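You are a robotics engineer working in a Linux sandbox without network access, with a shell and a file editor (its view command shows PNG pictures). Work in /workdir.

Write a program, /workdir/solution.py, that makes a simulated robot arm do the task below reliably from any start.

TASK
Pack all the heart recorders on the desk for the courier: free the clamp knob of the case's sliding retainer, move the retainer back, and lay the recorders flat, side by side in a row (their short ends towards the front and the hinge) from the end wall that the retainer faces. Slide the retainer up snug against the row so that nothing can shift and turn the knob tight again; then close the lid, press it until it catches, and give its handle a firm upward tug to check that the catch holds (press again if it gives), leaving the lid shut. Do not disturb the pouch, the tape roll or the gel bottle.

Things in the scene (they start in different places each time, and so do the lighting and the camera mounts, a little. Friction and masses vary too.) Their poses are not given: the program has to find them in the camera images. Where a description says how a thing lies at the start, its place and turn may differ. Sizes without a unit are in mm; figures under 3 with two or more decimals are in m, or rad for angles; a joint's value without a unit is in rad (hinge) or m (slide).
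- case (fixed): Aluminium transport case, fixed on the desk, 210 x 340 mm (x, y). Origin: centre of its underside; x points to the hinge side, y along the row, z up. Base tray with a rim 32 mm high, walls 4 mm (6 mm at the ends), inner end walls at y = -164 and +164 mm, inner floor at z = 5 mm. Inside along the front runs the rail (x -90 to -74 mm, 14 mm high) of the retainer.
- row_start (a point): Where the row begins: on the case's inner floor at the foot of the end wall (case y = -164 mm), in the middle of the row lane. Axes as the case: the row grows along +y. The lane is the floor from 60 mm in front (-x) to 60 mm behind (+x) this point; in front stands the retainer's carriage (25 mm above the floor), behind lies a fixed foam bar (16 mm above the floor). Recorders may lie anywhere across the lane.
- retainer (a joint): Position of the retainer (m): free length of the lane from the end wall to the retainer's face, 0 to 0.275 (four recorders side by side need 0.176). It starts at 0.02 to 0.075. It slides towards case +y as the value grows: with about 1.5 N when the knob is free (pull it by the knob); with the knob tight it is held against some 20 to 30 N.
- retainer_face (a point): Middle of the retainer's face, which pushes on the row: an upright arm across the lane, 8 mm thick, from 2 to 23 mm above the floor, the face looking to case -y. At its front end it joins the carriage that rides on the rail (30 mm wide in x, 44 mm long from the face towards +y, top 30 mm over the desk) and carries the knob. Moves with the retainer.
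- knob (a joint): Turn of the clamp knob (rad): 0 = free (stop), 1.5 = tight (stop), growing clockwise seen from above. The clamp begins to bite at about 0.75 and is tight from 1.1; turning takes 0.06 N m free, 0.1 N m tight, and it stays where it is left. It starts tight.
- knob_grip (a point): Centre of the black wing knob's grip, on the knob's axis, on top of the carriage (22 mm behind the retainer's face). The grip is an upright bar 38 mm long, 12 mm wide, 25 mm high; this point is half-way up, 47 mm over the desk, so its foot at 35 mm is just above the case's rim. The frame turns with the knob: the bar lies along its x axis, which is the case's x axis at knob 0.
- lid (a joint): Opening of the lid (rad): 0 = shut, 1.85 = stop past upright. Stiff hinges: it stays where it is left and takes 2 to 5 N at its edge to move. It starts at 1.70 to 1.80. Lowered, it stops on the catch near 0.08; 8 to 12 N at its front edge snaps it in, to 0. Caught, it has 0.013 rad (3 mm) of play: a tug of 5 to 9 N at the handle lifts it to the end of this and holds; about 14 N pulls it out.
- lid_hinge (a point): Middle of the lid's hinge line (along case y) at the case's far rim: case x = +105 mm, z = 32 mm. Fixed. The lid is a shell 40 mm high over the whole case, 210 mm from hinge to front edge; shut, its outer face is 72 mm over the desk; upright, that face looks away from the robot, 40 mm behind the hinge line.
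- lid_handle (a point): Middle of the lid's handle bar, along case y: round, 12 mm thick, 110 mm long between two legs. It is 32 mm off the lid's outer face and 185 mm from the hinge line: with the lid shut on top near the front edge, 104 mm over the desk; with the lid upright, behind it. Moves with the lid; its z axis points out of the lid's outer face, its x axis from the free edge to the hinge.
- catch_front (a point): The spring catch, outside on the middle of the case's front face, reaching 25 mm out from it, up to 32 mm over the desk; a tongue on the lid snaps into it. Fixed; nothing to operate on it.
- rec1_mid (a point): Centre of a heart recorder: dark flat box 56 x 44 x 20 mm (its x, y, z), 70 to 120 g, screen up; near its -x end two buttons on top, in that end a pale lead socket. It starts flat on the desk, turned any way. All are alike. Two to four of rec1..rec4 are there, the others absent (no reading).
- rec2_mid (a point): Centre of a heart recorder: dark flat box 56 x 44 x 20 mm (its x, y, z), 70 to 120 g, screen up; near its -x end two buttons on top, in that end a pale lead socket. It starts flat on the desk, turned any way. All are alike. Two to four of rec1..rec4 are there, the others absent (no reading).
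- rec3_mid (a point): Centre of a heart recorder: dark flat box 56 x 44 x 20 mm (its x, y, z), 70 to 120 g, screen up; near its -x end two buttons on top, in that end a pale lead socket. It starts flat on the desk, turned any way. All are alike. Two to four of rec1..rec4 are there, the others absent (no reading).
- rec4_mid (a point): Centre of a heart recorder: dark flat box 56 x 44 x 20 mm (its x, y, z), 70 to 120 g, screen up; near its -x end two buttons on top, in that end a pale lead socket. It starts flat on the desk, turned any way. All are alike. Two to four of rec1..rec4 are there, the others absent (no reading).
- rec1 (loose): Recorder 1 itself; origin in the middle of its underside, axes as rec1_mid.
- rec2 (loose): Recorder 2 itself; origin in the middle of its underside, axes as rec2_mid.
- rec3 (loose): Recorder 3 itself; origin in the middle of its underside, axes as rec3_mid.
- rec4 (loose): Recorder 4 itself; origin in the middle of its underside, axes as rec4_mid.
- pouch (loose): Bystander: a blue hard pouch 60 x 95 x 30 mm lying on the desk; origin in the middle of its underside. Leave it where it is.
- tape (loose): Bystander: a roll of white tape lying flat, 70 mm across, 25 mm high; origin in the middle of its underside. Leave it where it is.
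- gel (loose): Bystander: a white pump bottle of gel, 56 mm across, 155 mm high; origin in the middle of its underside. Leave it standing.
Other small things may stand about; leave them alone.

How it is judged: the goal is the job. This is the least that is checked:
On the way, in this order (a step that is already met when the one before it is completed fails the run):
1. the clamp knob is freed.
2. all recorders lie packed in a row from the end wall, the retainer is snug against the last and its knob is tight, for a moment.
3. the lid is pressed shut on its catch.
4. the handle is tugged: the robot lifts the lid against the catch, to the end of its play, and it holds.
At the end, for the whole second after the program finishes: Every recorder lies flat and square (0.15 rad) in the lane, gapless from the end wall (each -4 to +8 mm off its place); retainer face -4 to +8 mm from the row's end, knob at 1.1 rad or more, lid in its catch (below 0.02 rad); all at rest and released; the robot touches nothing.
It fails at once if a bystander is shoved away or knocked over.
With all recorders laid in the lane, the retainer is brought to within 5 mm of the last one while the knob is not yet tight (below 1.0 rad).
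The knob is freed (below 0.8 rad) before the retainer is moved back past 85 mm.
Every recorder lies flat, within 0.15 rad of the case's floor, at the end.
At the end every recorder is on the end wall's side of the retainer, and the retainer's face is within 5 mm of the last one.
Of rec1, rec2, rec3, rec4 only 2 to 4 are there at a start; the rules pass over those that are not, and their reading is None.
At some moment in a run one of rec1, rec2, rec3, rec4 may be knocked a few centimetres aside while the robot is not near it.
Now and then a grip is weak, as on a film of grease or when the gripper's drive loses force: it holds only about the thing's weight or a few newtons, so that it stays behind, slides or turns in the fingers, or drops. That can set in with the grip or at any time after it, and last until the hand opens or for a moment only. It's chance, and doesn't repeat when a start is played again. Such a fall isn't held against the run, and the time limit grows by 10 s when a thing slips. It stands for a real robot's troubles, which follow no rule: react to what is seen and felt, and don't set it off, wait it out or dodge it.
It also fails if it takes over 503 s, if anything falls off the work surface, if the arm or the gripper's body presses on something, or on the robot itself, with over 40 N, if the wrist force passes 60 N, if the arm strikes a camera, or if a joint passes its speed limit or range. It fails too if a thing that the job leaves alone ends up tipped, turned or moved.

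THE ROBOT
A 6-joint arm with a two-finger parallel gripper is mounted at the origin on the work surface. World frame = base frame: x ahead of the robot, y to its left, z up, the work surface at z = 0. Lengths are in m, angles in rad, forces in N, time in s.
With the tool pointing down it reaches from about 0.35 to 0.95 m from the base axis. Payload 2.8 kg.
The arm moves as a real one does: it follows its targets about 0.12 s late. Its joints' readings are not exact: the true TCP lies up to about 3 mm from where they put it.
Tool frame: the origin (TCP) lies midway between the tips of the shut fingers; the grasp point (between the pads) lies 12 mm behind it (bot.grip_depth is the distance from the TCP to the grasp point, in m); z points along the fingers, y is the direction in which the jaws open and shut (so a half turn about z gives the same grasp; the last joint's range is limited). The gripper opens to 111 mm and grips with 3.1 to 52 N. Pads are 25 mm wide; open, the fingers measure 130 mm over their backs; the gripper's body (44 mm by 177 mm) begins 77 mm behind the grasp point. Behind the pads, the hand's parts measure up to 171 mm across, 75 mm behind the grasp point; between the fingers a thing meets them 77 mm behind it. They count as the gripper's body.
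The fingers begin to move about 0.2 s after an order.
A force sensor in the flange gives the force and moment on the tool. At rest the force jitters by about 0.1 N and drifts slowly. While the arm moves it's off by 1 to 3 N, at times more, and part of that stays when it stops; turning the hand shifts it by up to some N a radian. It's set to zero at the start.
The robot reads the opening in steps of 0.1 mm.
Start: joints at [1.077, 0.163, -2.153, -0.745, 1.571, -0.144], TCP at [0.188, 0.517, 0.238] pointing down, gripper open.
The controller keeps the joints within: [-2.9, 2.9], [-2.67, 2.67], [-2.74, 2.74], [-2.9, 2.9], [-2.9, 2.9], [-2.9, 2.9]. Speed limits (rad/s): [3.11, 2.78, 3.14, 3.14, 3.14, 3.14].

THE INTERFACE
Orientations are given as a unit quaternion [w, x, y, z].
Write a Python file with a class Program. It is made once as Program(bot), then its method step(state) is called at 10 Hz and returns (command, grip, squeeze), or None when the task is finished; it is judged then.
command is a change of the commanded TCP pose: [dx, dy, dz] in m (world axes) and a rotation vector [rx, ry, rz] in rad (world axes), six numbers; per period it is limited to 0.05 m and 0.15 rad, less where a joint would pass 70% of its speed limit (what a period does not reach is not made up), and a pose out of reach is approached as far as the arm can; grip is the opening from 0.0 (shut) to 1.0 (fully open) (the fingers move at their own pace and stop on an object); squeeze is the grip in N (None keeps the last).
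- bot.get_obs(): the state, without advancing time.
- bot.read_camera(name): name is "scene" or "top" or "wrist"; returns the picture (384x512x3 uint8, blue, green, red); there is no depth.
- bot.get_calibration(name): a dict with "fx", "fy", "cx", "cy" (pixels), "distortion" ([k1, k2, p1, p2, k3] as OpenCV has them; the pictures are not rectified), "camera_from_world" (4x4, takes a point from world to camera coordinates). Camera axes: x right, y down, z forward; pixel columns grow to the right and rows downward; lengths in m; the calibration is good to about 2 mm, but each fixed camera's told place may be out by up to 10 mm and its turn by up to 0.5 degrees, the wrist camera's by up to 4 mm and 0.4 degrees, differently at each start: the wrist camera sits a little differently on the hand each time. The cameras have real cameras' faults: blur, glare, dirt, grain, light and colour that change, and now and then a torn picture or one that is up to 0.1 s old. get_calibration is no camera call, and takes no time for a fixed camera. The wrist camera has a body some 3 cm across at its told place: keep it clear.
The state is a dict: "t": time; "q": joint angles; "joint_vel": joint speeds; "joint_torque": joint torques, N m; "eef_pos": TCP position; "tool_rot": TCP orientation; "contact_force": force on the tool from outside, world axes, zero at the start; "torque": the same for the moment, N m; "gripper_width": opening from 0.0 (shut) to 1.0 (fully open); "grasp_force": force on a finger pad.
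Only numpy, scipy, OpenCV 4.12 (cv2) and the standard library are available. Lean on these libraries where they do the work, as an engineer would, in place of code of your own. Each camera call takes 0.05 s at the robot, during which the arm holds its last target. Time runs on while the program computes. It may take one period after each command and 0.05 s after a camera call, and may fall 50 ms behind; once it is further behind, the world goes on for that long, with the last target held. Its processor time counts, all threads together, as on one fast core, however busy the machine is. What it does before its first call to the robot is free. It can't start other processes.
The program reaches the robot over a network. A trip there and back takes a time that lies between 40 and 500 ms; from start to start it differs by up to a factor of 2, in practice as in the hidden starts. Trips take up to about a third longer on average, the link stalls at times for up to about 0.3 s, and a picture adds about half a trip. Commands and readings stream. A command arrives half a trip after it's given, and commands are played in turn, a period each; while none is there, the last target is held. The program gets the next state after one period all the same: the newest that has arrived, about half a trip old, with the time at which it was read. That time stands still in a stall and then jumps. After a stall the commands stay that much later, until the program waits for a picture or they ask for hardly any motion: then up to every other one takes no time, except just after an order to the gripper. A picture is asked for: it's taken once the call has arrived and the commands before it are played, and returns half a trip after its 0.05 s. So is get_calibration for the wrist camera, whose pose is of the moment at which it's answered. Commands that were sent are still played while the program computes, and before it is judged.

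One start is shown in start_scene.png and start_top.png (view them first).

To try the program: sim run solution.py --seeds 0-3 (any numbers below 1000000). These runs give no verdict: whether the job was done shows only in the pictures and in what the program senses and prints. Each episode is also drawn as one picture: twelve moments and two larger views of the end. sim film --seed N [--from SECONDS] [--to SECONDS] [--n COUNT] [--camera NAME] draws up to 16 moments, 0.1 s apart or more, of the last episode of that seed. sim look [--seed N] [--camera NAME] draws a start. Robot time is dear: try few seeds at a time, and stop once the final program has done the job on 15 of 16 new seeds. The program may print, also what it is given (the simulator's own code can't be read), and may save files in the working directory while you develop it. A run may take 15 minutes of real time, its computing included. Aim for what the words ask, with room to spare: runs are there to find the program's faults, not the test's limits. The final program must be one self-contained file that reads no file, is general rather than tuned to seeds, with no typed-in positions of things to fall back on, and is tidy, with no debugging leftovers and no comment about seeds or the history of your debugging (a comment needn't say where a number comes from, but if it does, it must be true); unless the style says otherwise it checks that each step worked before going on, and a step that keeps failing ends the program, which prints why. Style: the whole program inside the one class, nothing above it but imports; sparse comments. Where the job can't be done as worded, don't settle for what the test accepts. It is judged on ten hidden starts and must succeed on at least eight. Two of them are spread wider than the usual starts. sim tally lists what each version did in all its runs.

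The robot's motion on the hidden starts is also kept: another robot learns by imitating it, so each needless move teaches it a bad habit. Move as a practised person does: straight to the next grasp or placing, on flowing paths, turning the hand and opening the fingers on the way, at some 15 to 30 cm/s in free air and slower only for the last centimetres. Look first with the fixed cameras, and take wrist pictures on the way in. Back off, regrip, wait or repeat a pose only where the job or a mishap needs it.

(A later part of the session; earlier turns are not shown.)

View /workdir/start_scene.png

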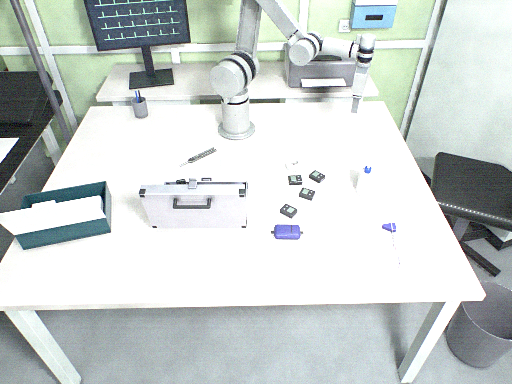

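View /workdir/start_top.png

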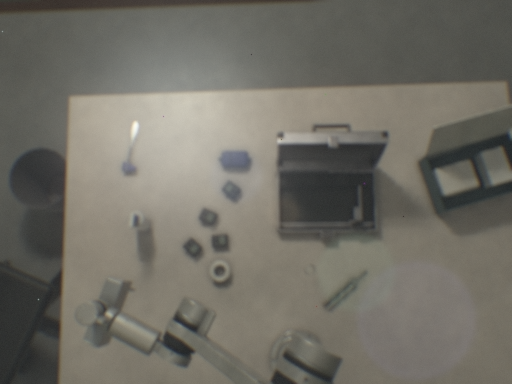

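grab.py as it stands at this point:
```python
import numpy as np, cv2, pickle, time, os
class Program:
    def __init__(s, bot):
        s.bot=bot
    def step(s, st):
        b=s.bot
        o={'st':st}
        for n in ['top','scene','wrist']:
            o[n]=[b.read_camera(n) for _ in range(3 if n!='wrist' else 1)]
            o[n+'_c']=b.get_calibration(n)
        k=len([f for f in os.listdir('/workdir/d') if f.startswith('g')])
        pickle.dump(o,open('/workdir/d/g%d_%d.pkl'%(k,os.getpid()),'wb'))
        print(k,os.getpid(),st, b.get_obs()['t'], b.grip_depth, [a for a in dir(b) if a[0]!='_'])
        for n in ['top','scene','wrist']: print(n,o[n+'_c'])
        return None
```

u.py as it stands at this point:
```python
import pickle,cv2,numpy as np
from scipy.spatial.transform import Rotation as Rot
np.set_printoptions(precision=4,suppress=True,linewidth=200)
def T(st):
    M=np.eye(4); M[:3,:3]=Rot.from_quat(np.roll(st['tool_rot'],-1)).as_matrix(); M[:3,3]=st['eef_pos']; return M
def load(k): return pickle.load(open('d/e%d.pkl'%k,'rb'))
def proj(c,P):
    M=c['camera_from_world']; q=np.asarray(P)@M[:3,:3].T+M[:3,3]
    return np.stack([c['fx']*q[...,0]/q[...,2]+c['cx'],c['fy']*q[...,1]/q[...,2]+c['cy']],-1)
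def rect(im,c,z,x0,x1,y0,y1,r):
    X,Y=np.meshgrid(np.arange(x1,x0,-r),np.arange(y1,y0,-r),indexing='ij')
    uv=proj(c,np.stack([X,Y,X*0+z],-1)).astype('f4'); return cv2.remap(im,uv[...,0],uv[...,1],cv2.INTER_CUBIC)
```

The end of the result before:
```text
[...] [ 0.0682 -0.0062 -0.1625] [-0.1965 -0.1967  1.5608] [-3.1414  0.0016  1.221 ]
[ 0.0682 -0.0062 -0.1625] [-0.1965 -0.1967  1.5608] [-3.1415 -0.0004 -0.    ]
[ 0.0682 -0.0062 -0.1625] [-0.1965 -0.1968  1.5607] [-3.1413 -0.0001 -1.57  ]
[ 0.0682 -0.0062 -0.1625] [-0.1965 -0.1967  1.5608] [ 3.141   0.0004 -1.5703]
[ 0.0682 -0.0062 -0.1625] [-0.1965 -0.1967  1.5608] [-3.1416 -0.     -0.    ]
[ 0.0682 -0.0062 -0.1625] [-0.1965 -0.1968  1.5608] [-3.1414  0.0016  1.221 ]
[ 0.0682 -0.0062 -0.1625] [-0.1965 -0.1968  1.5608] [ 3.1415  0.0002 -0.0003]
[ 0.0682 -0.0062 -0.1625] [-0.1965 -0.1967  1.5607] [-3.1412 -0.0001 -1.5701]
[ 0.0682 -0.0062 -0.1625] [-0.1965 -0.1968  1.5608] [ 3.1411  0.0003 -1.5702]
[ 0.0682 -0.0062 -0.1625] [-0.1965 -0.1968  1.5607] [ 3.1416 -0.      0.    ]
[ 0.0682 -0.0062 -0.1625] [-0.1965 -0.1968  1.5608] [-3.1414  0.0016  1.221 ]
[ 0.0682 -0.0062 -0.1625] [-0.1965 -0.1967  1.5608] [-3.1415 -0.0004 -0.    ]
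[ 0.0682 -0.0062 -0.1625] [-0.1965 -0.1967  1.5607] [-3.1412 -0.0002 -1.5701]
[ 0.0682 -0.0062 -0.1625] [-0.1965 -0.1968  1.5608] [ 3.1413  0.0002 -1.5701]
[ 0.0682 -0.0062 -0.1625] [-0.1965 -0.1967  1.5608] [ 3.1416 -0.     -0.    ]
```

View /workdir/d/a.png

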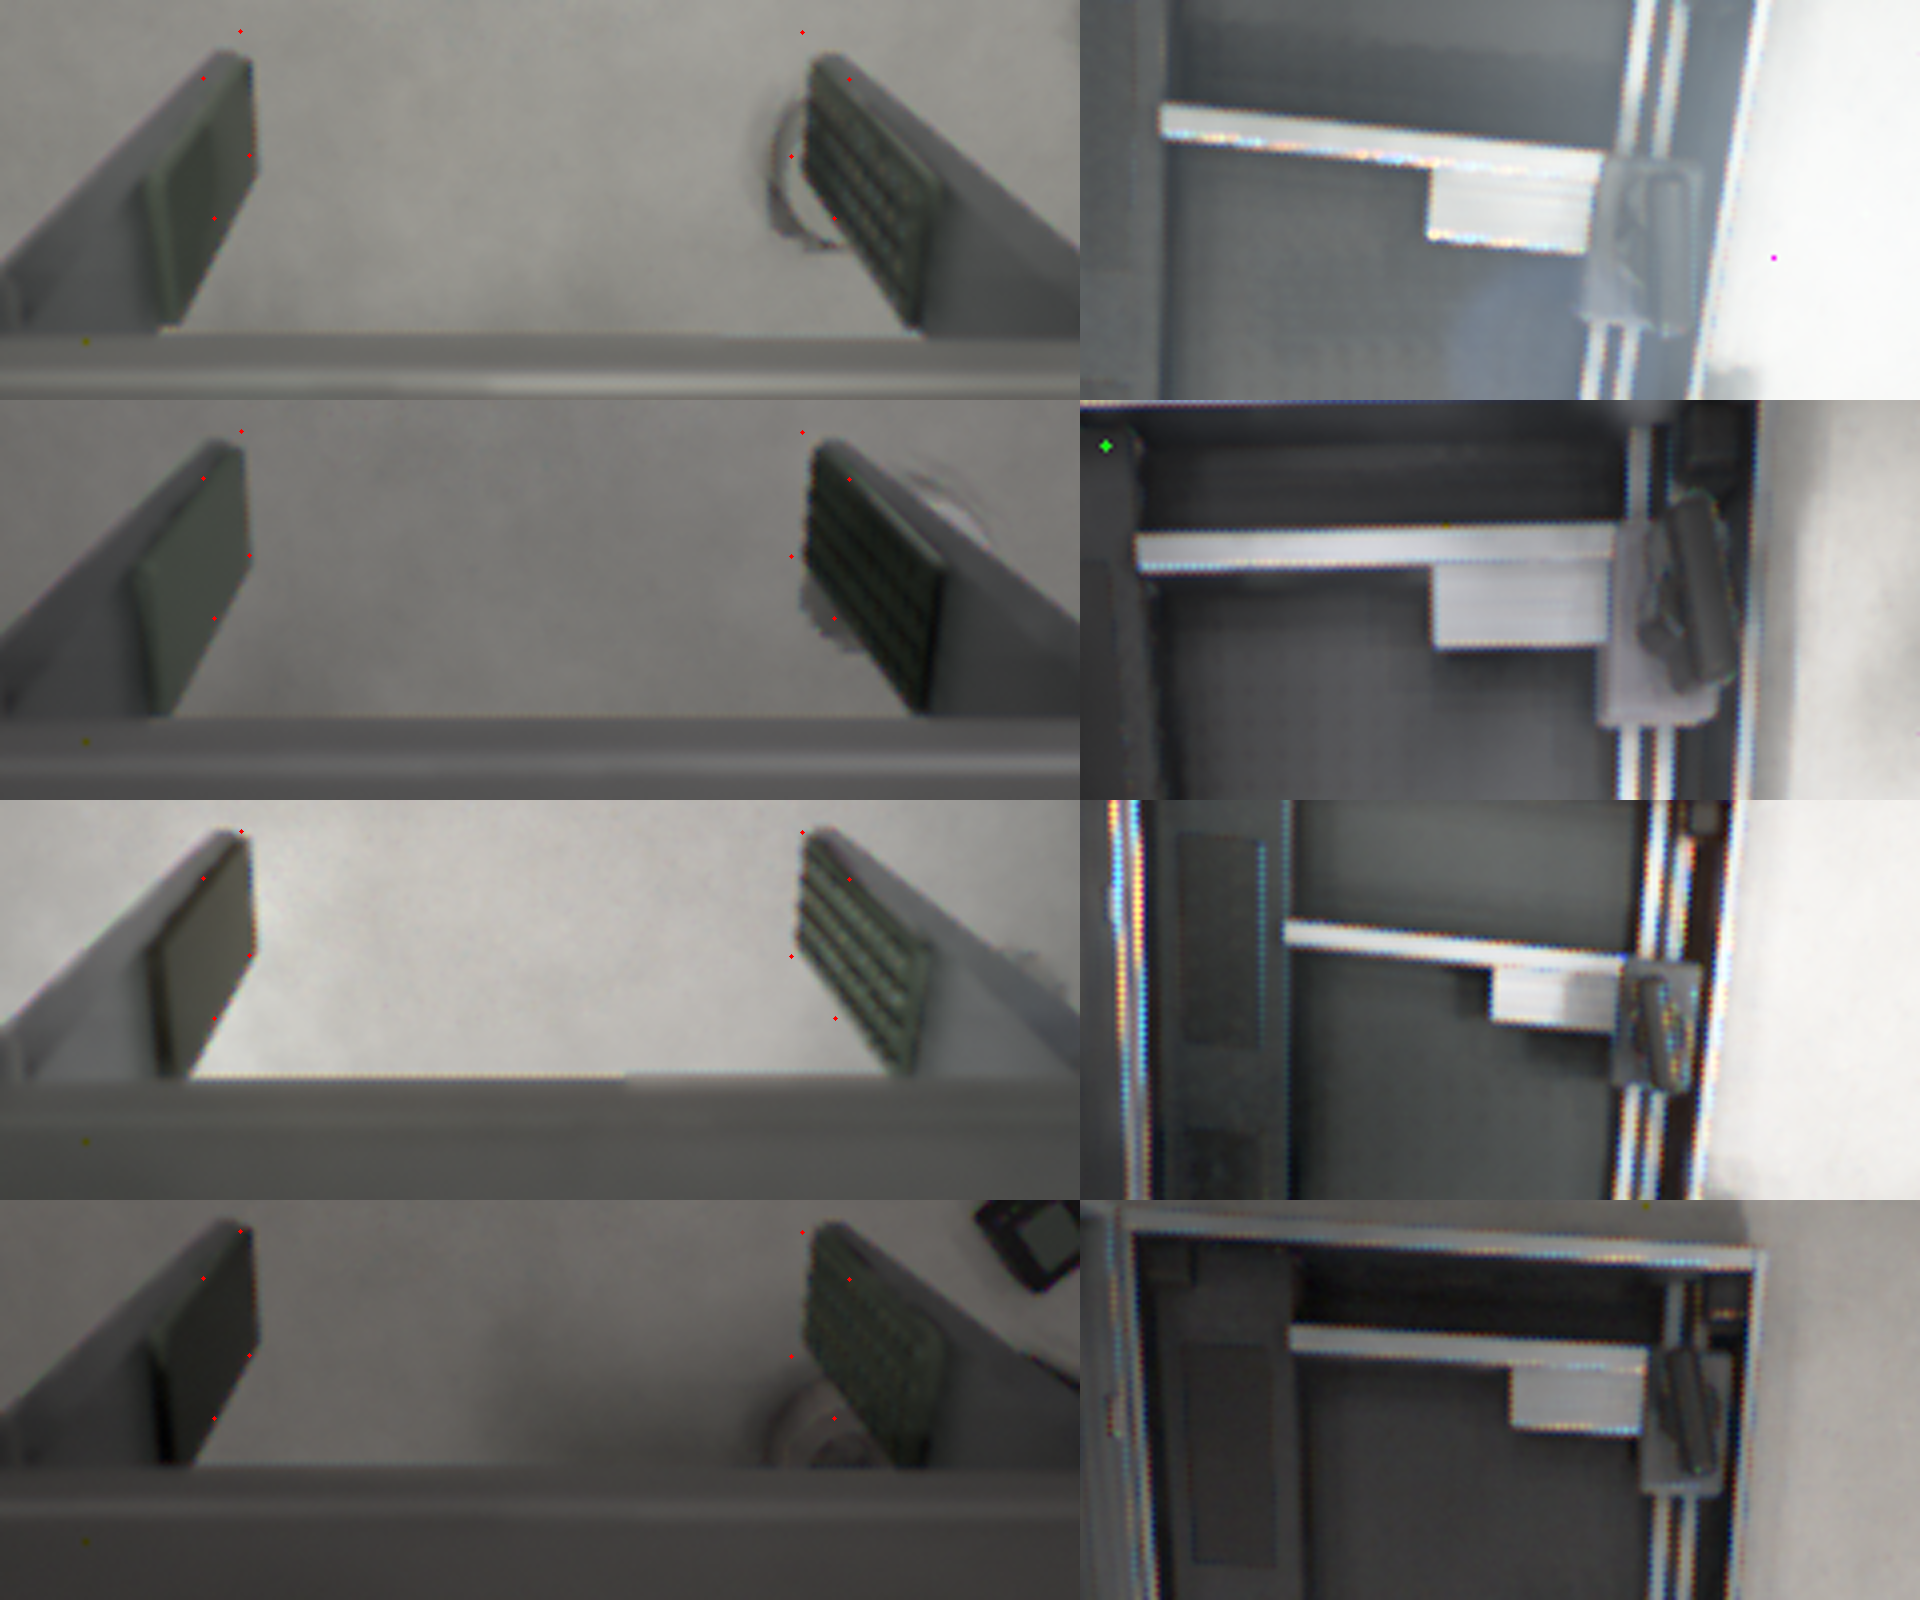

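```bash
cd /workdir; cat > grab.py <<'E'
import pickle, os
class Program:
    def __init__(s, bot):
        s.bot=bot
    def step(s, st):
        b=s.bot
        o={'st':st}
        for n in ['top','scene','wrist']:
            o[n]=[b.read_camera(n)]
            if n!='wrist': o[n+'_c']=b.get_calibration(n)
        pickle.dump(o,open('/workdir/d/h%d.pkl'%os.getpid(),'wb'))
        print('ID',os.getpid())
        return None
E
sim run grab.py --seeds 6-29 | awk '/^seed/{s=$2+0} /ID/{print "mv d/h"$2".pkl d/s"s".pkl"}' | sh; python3 -c "
from u import *
wc=pickle.load(open('d/g1_879.pkl','rb'))['wrist_c']
for k,f in [(0,'g1_879'),(1,'g0_877')]: pickle.dump(pickle.load(open('d/%s.pkl'%f,'rb')),open('d/s%d.pkl'%k,'wb'))
for k in range(2,6):
    l,p=load(k); o={'st':l[0][0]}
    for x in p[:3]: o[x[0]]=[x[1]]; o[x[0]+'_c']=x[2]
    pickle.dump(o,open('d/s%d.pkl'%k,'wb'))
A=[];B=[]
for k in range(30):
    o=pickle.load(open('d/s%d.pkl'%k,'rb')); o['wrist_c']=wc; pickle.dump(o,open('d/s%d.pkl'%k,'wb'))
    A.append(rect(o['top'][0],o['top_c'],0.02,0.2,0.9,-0.4,0.7,0.003)); B.append(rect(o['scene'][0],o['scene_c'],0.02,0.2,0.9,-0.4,0.7,0.003))
for n,A in (('a',A),('b',B)): cv2.imwrite('d/%s.png'%n,np.vstack([np.hstack(A[i:i+5]) for i in range(0,30,5)]))
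"
```

View /workdir/d/a.png

View /workdir/d/b.png

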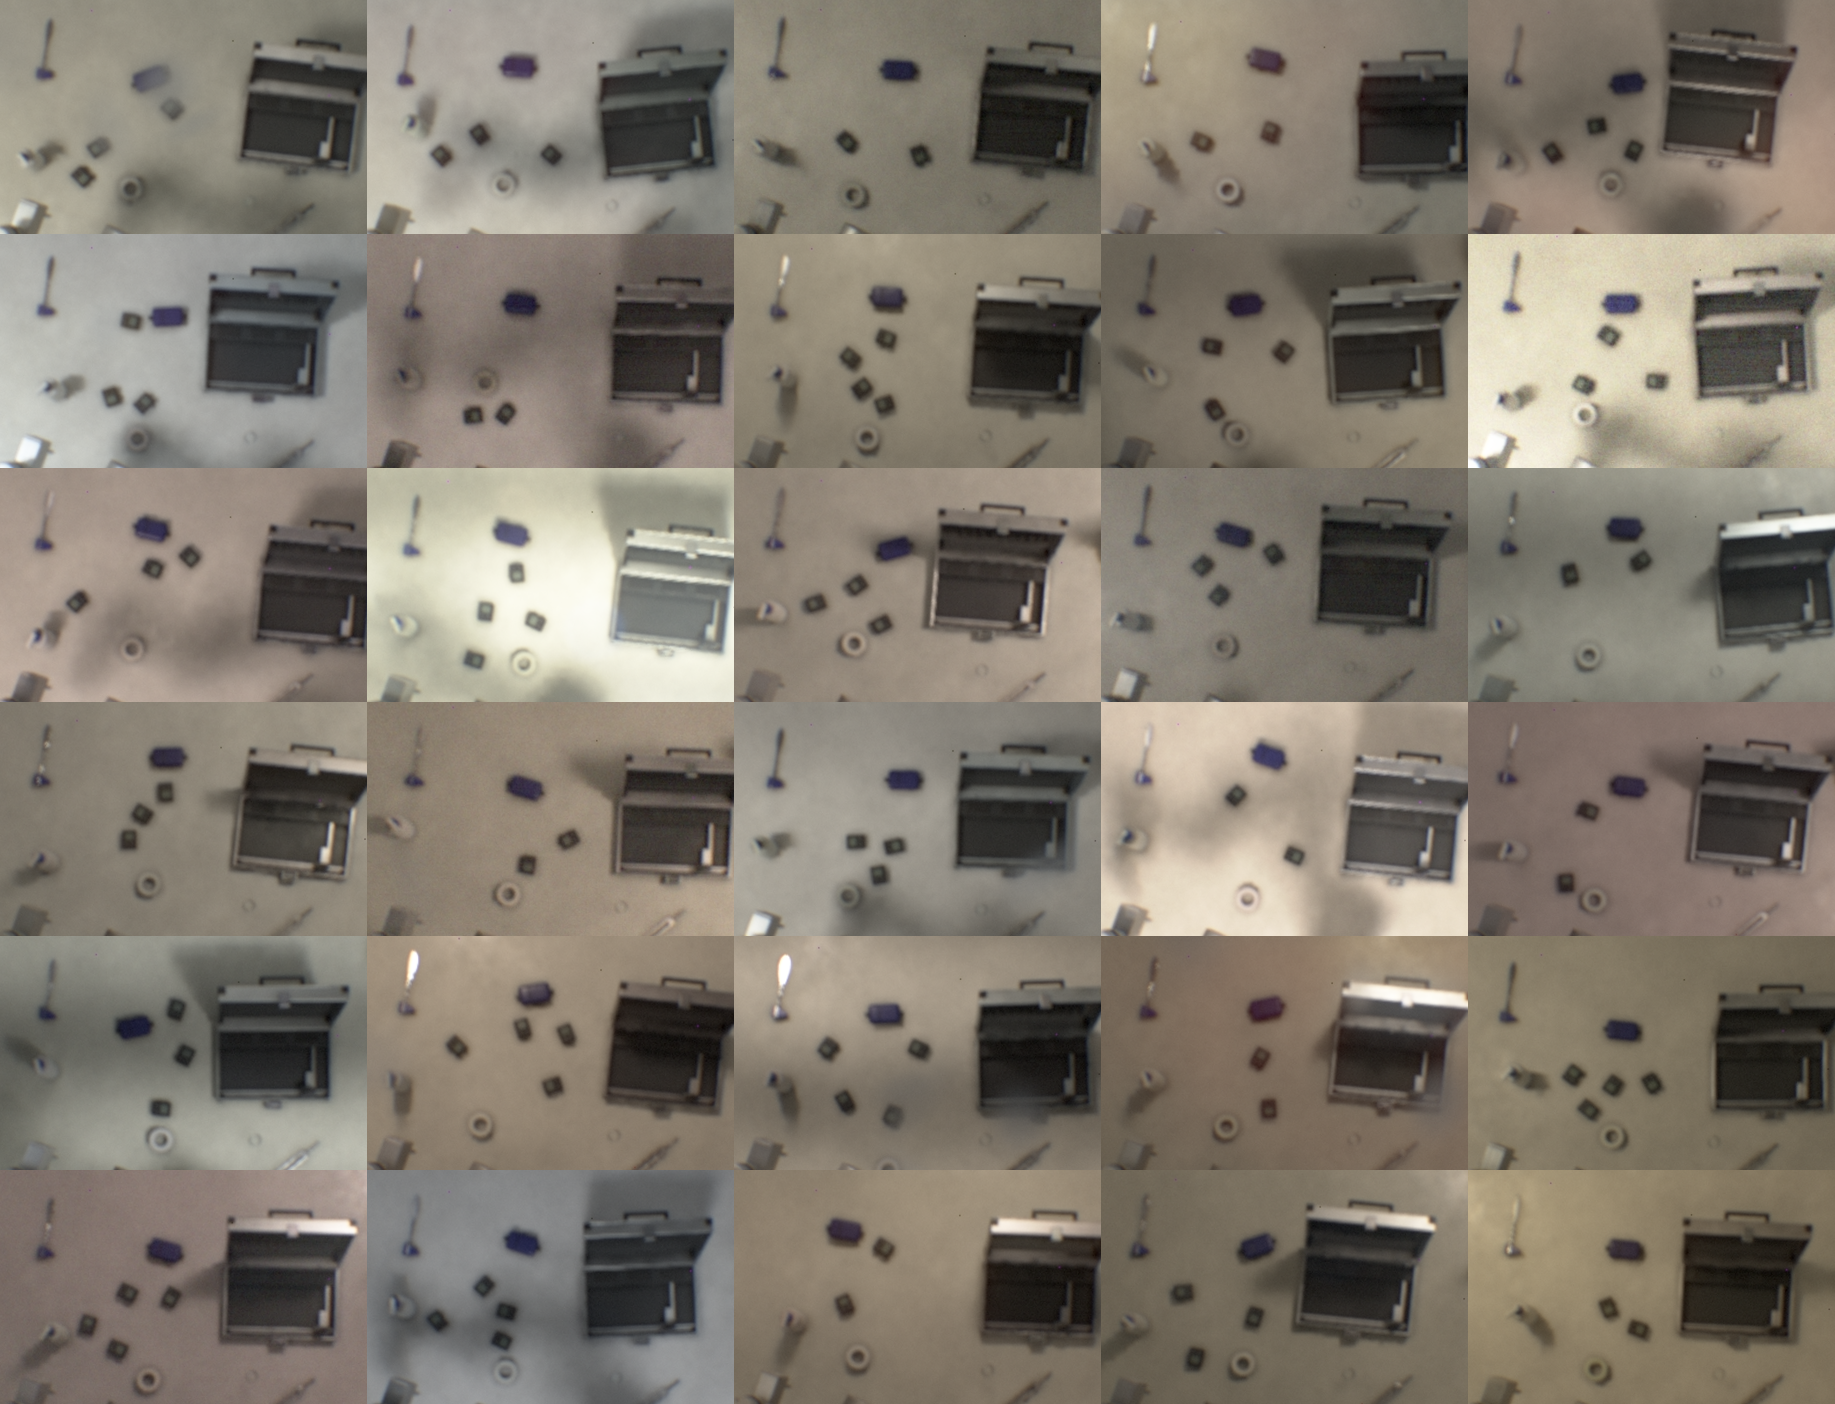

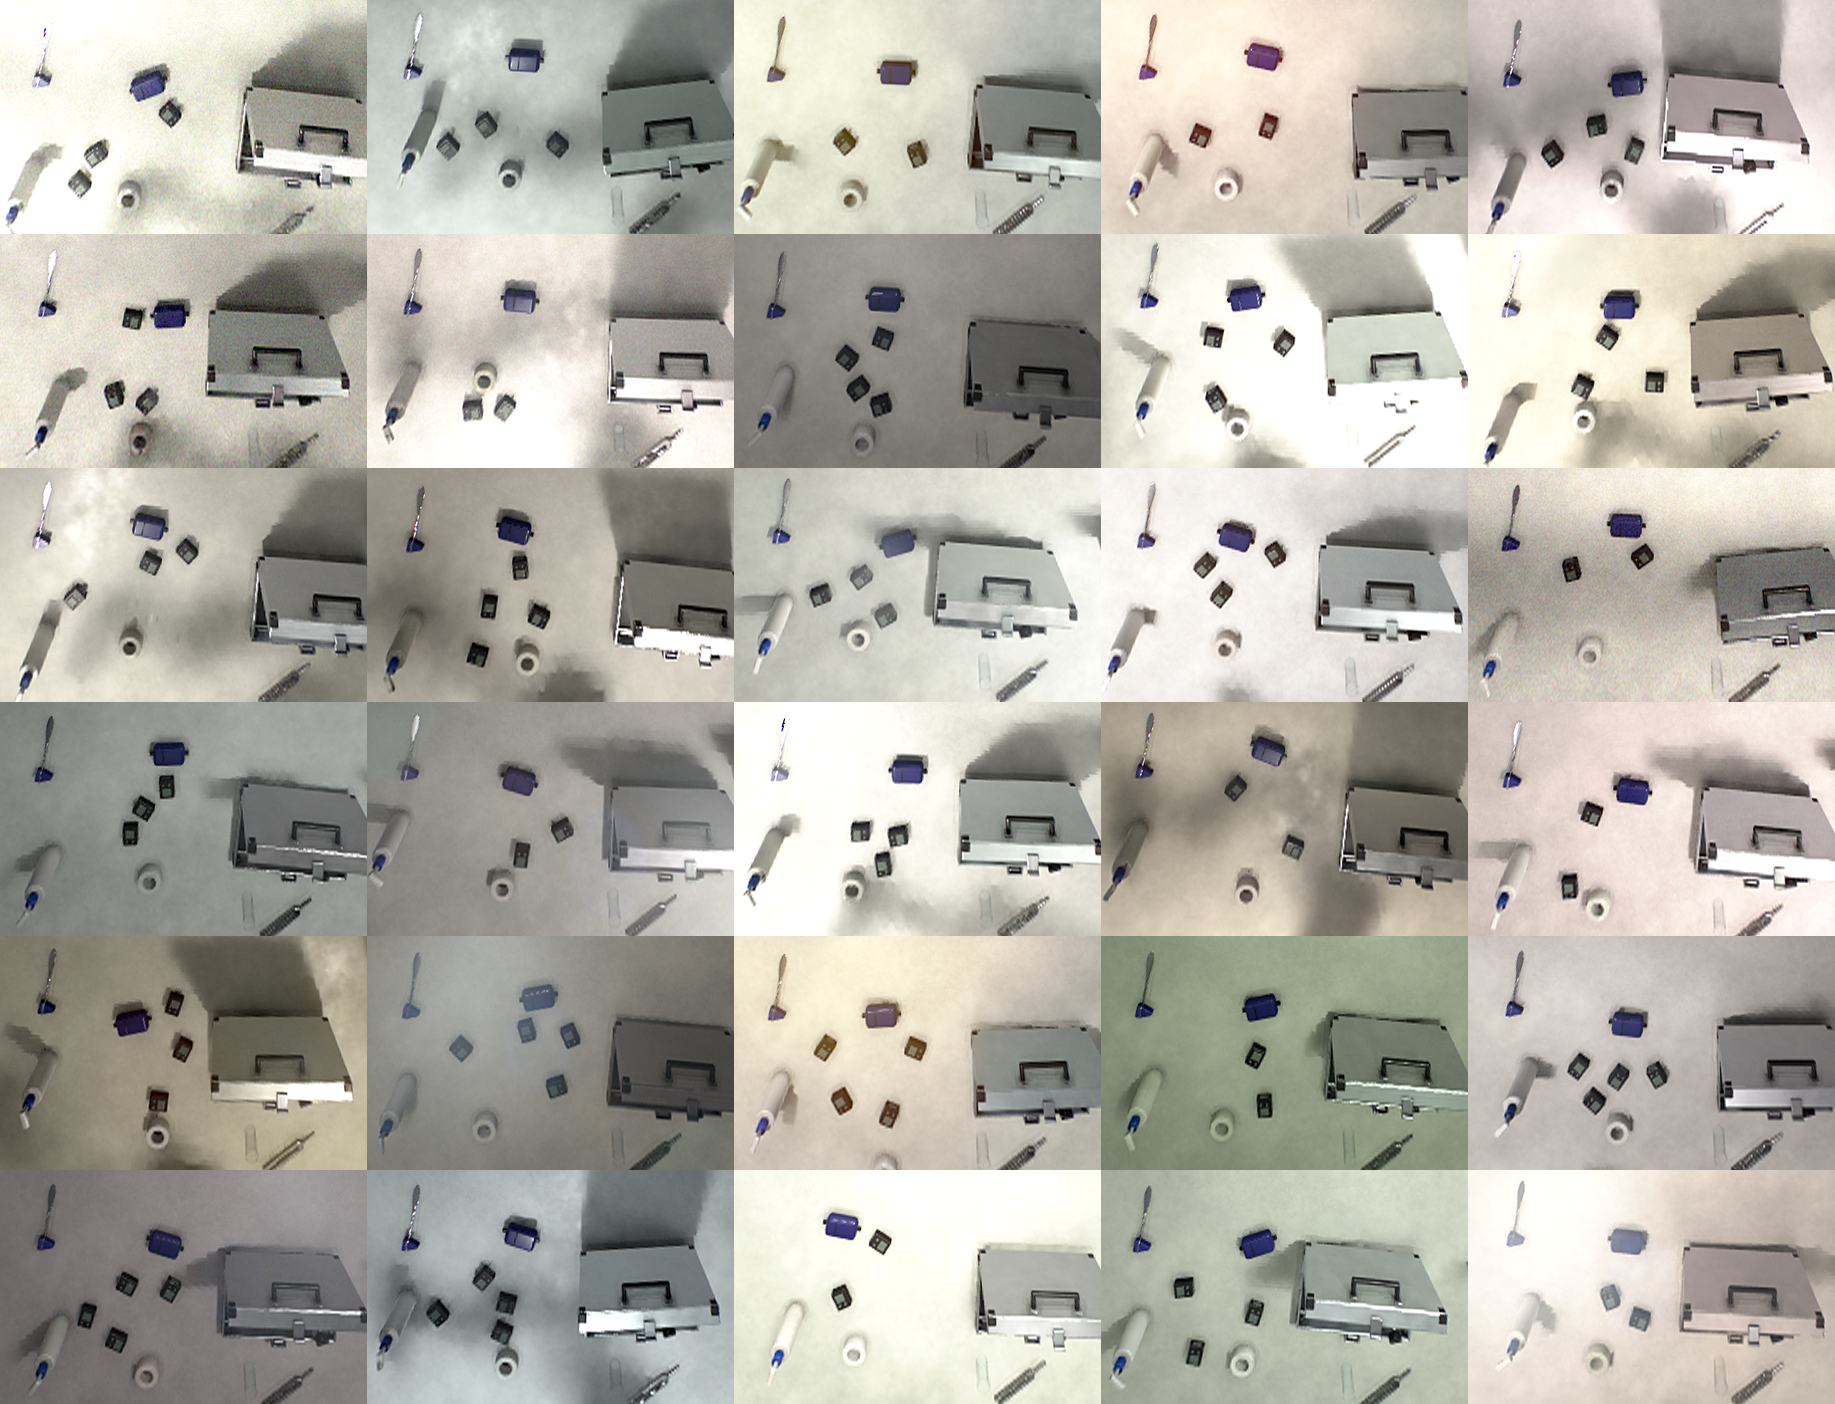

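```bash
cd /workdir; cat > t1.py <<'E'
from u import *
from scipy.optimize import least_squares
# rectified case views from manual pose for geometry reading
def gray(im): return cv2.GaussianBlur(np.log(cv2.medianBlur(im,1).astype('f4').mean(2)+8),(0,0),0.7)
W=[]
for k in range(30):
    o=pickle.load(open('d/s%d.pkl'%k,'rb')); W.append(o['wrist'][0])
cv2.imwrite('d/a.png',np.vstack([np.hstack([w[:300] for w in W[i:i+5]]) for i in range(0,30,5)]))
R=[]
for k in range(2,6):
    l,p=load(k); R.append(rect(p[3][1],p[3][2],0.02,0.3,0.65,0.05,0.45,0.0005))
cv2.imwrite('d/b.png',np.vstack([np.hstack(R[:2]),np.hstack(R[2:])]))
E
python3 t1.py
```

View /workdir/d/a.png

View /workdir/d/b.png

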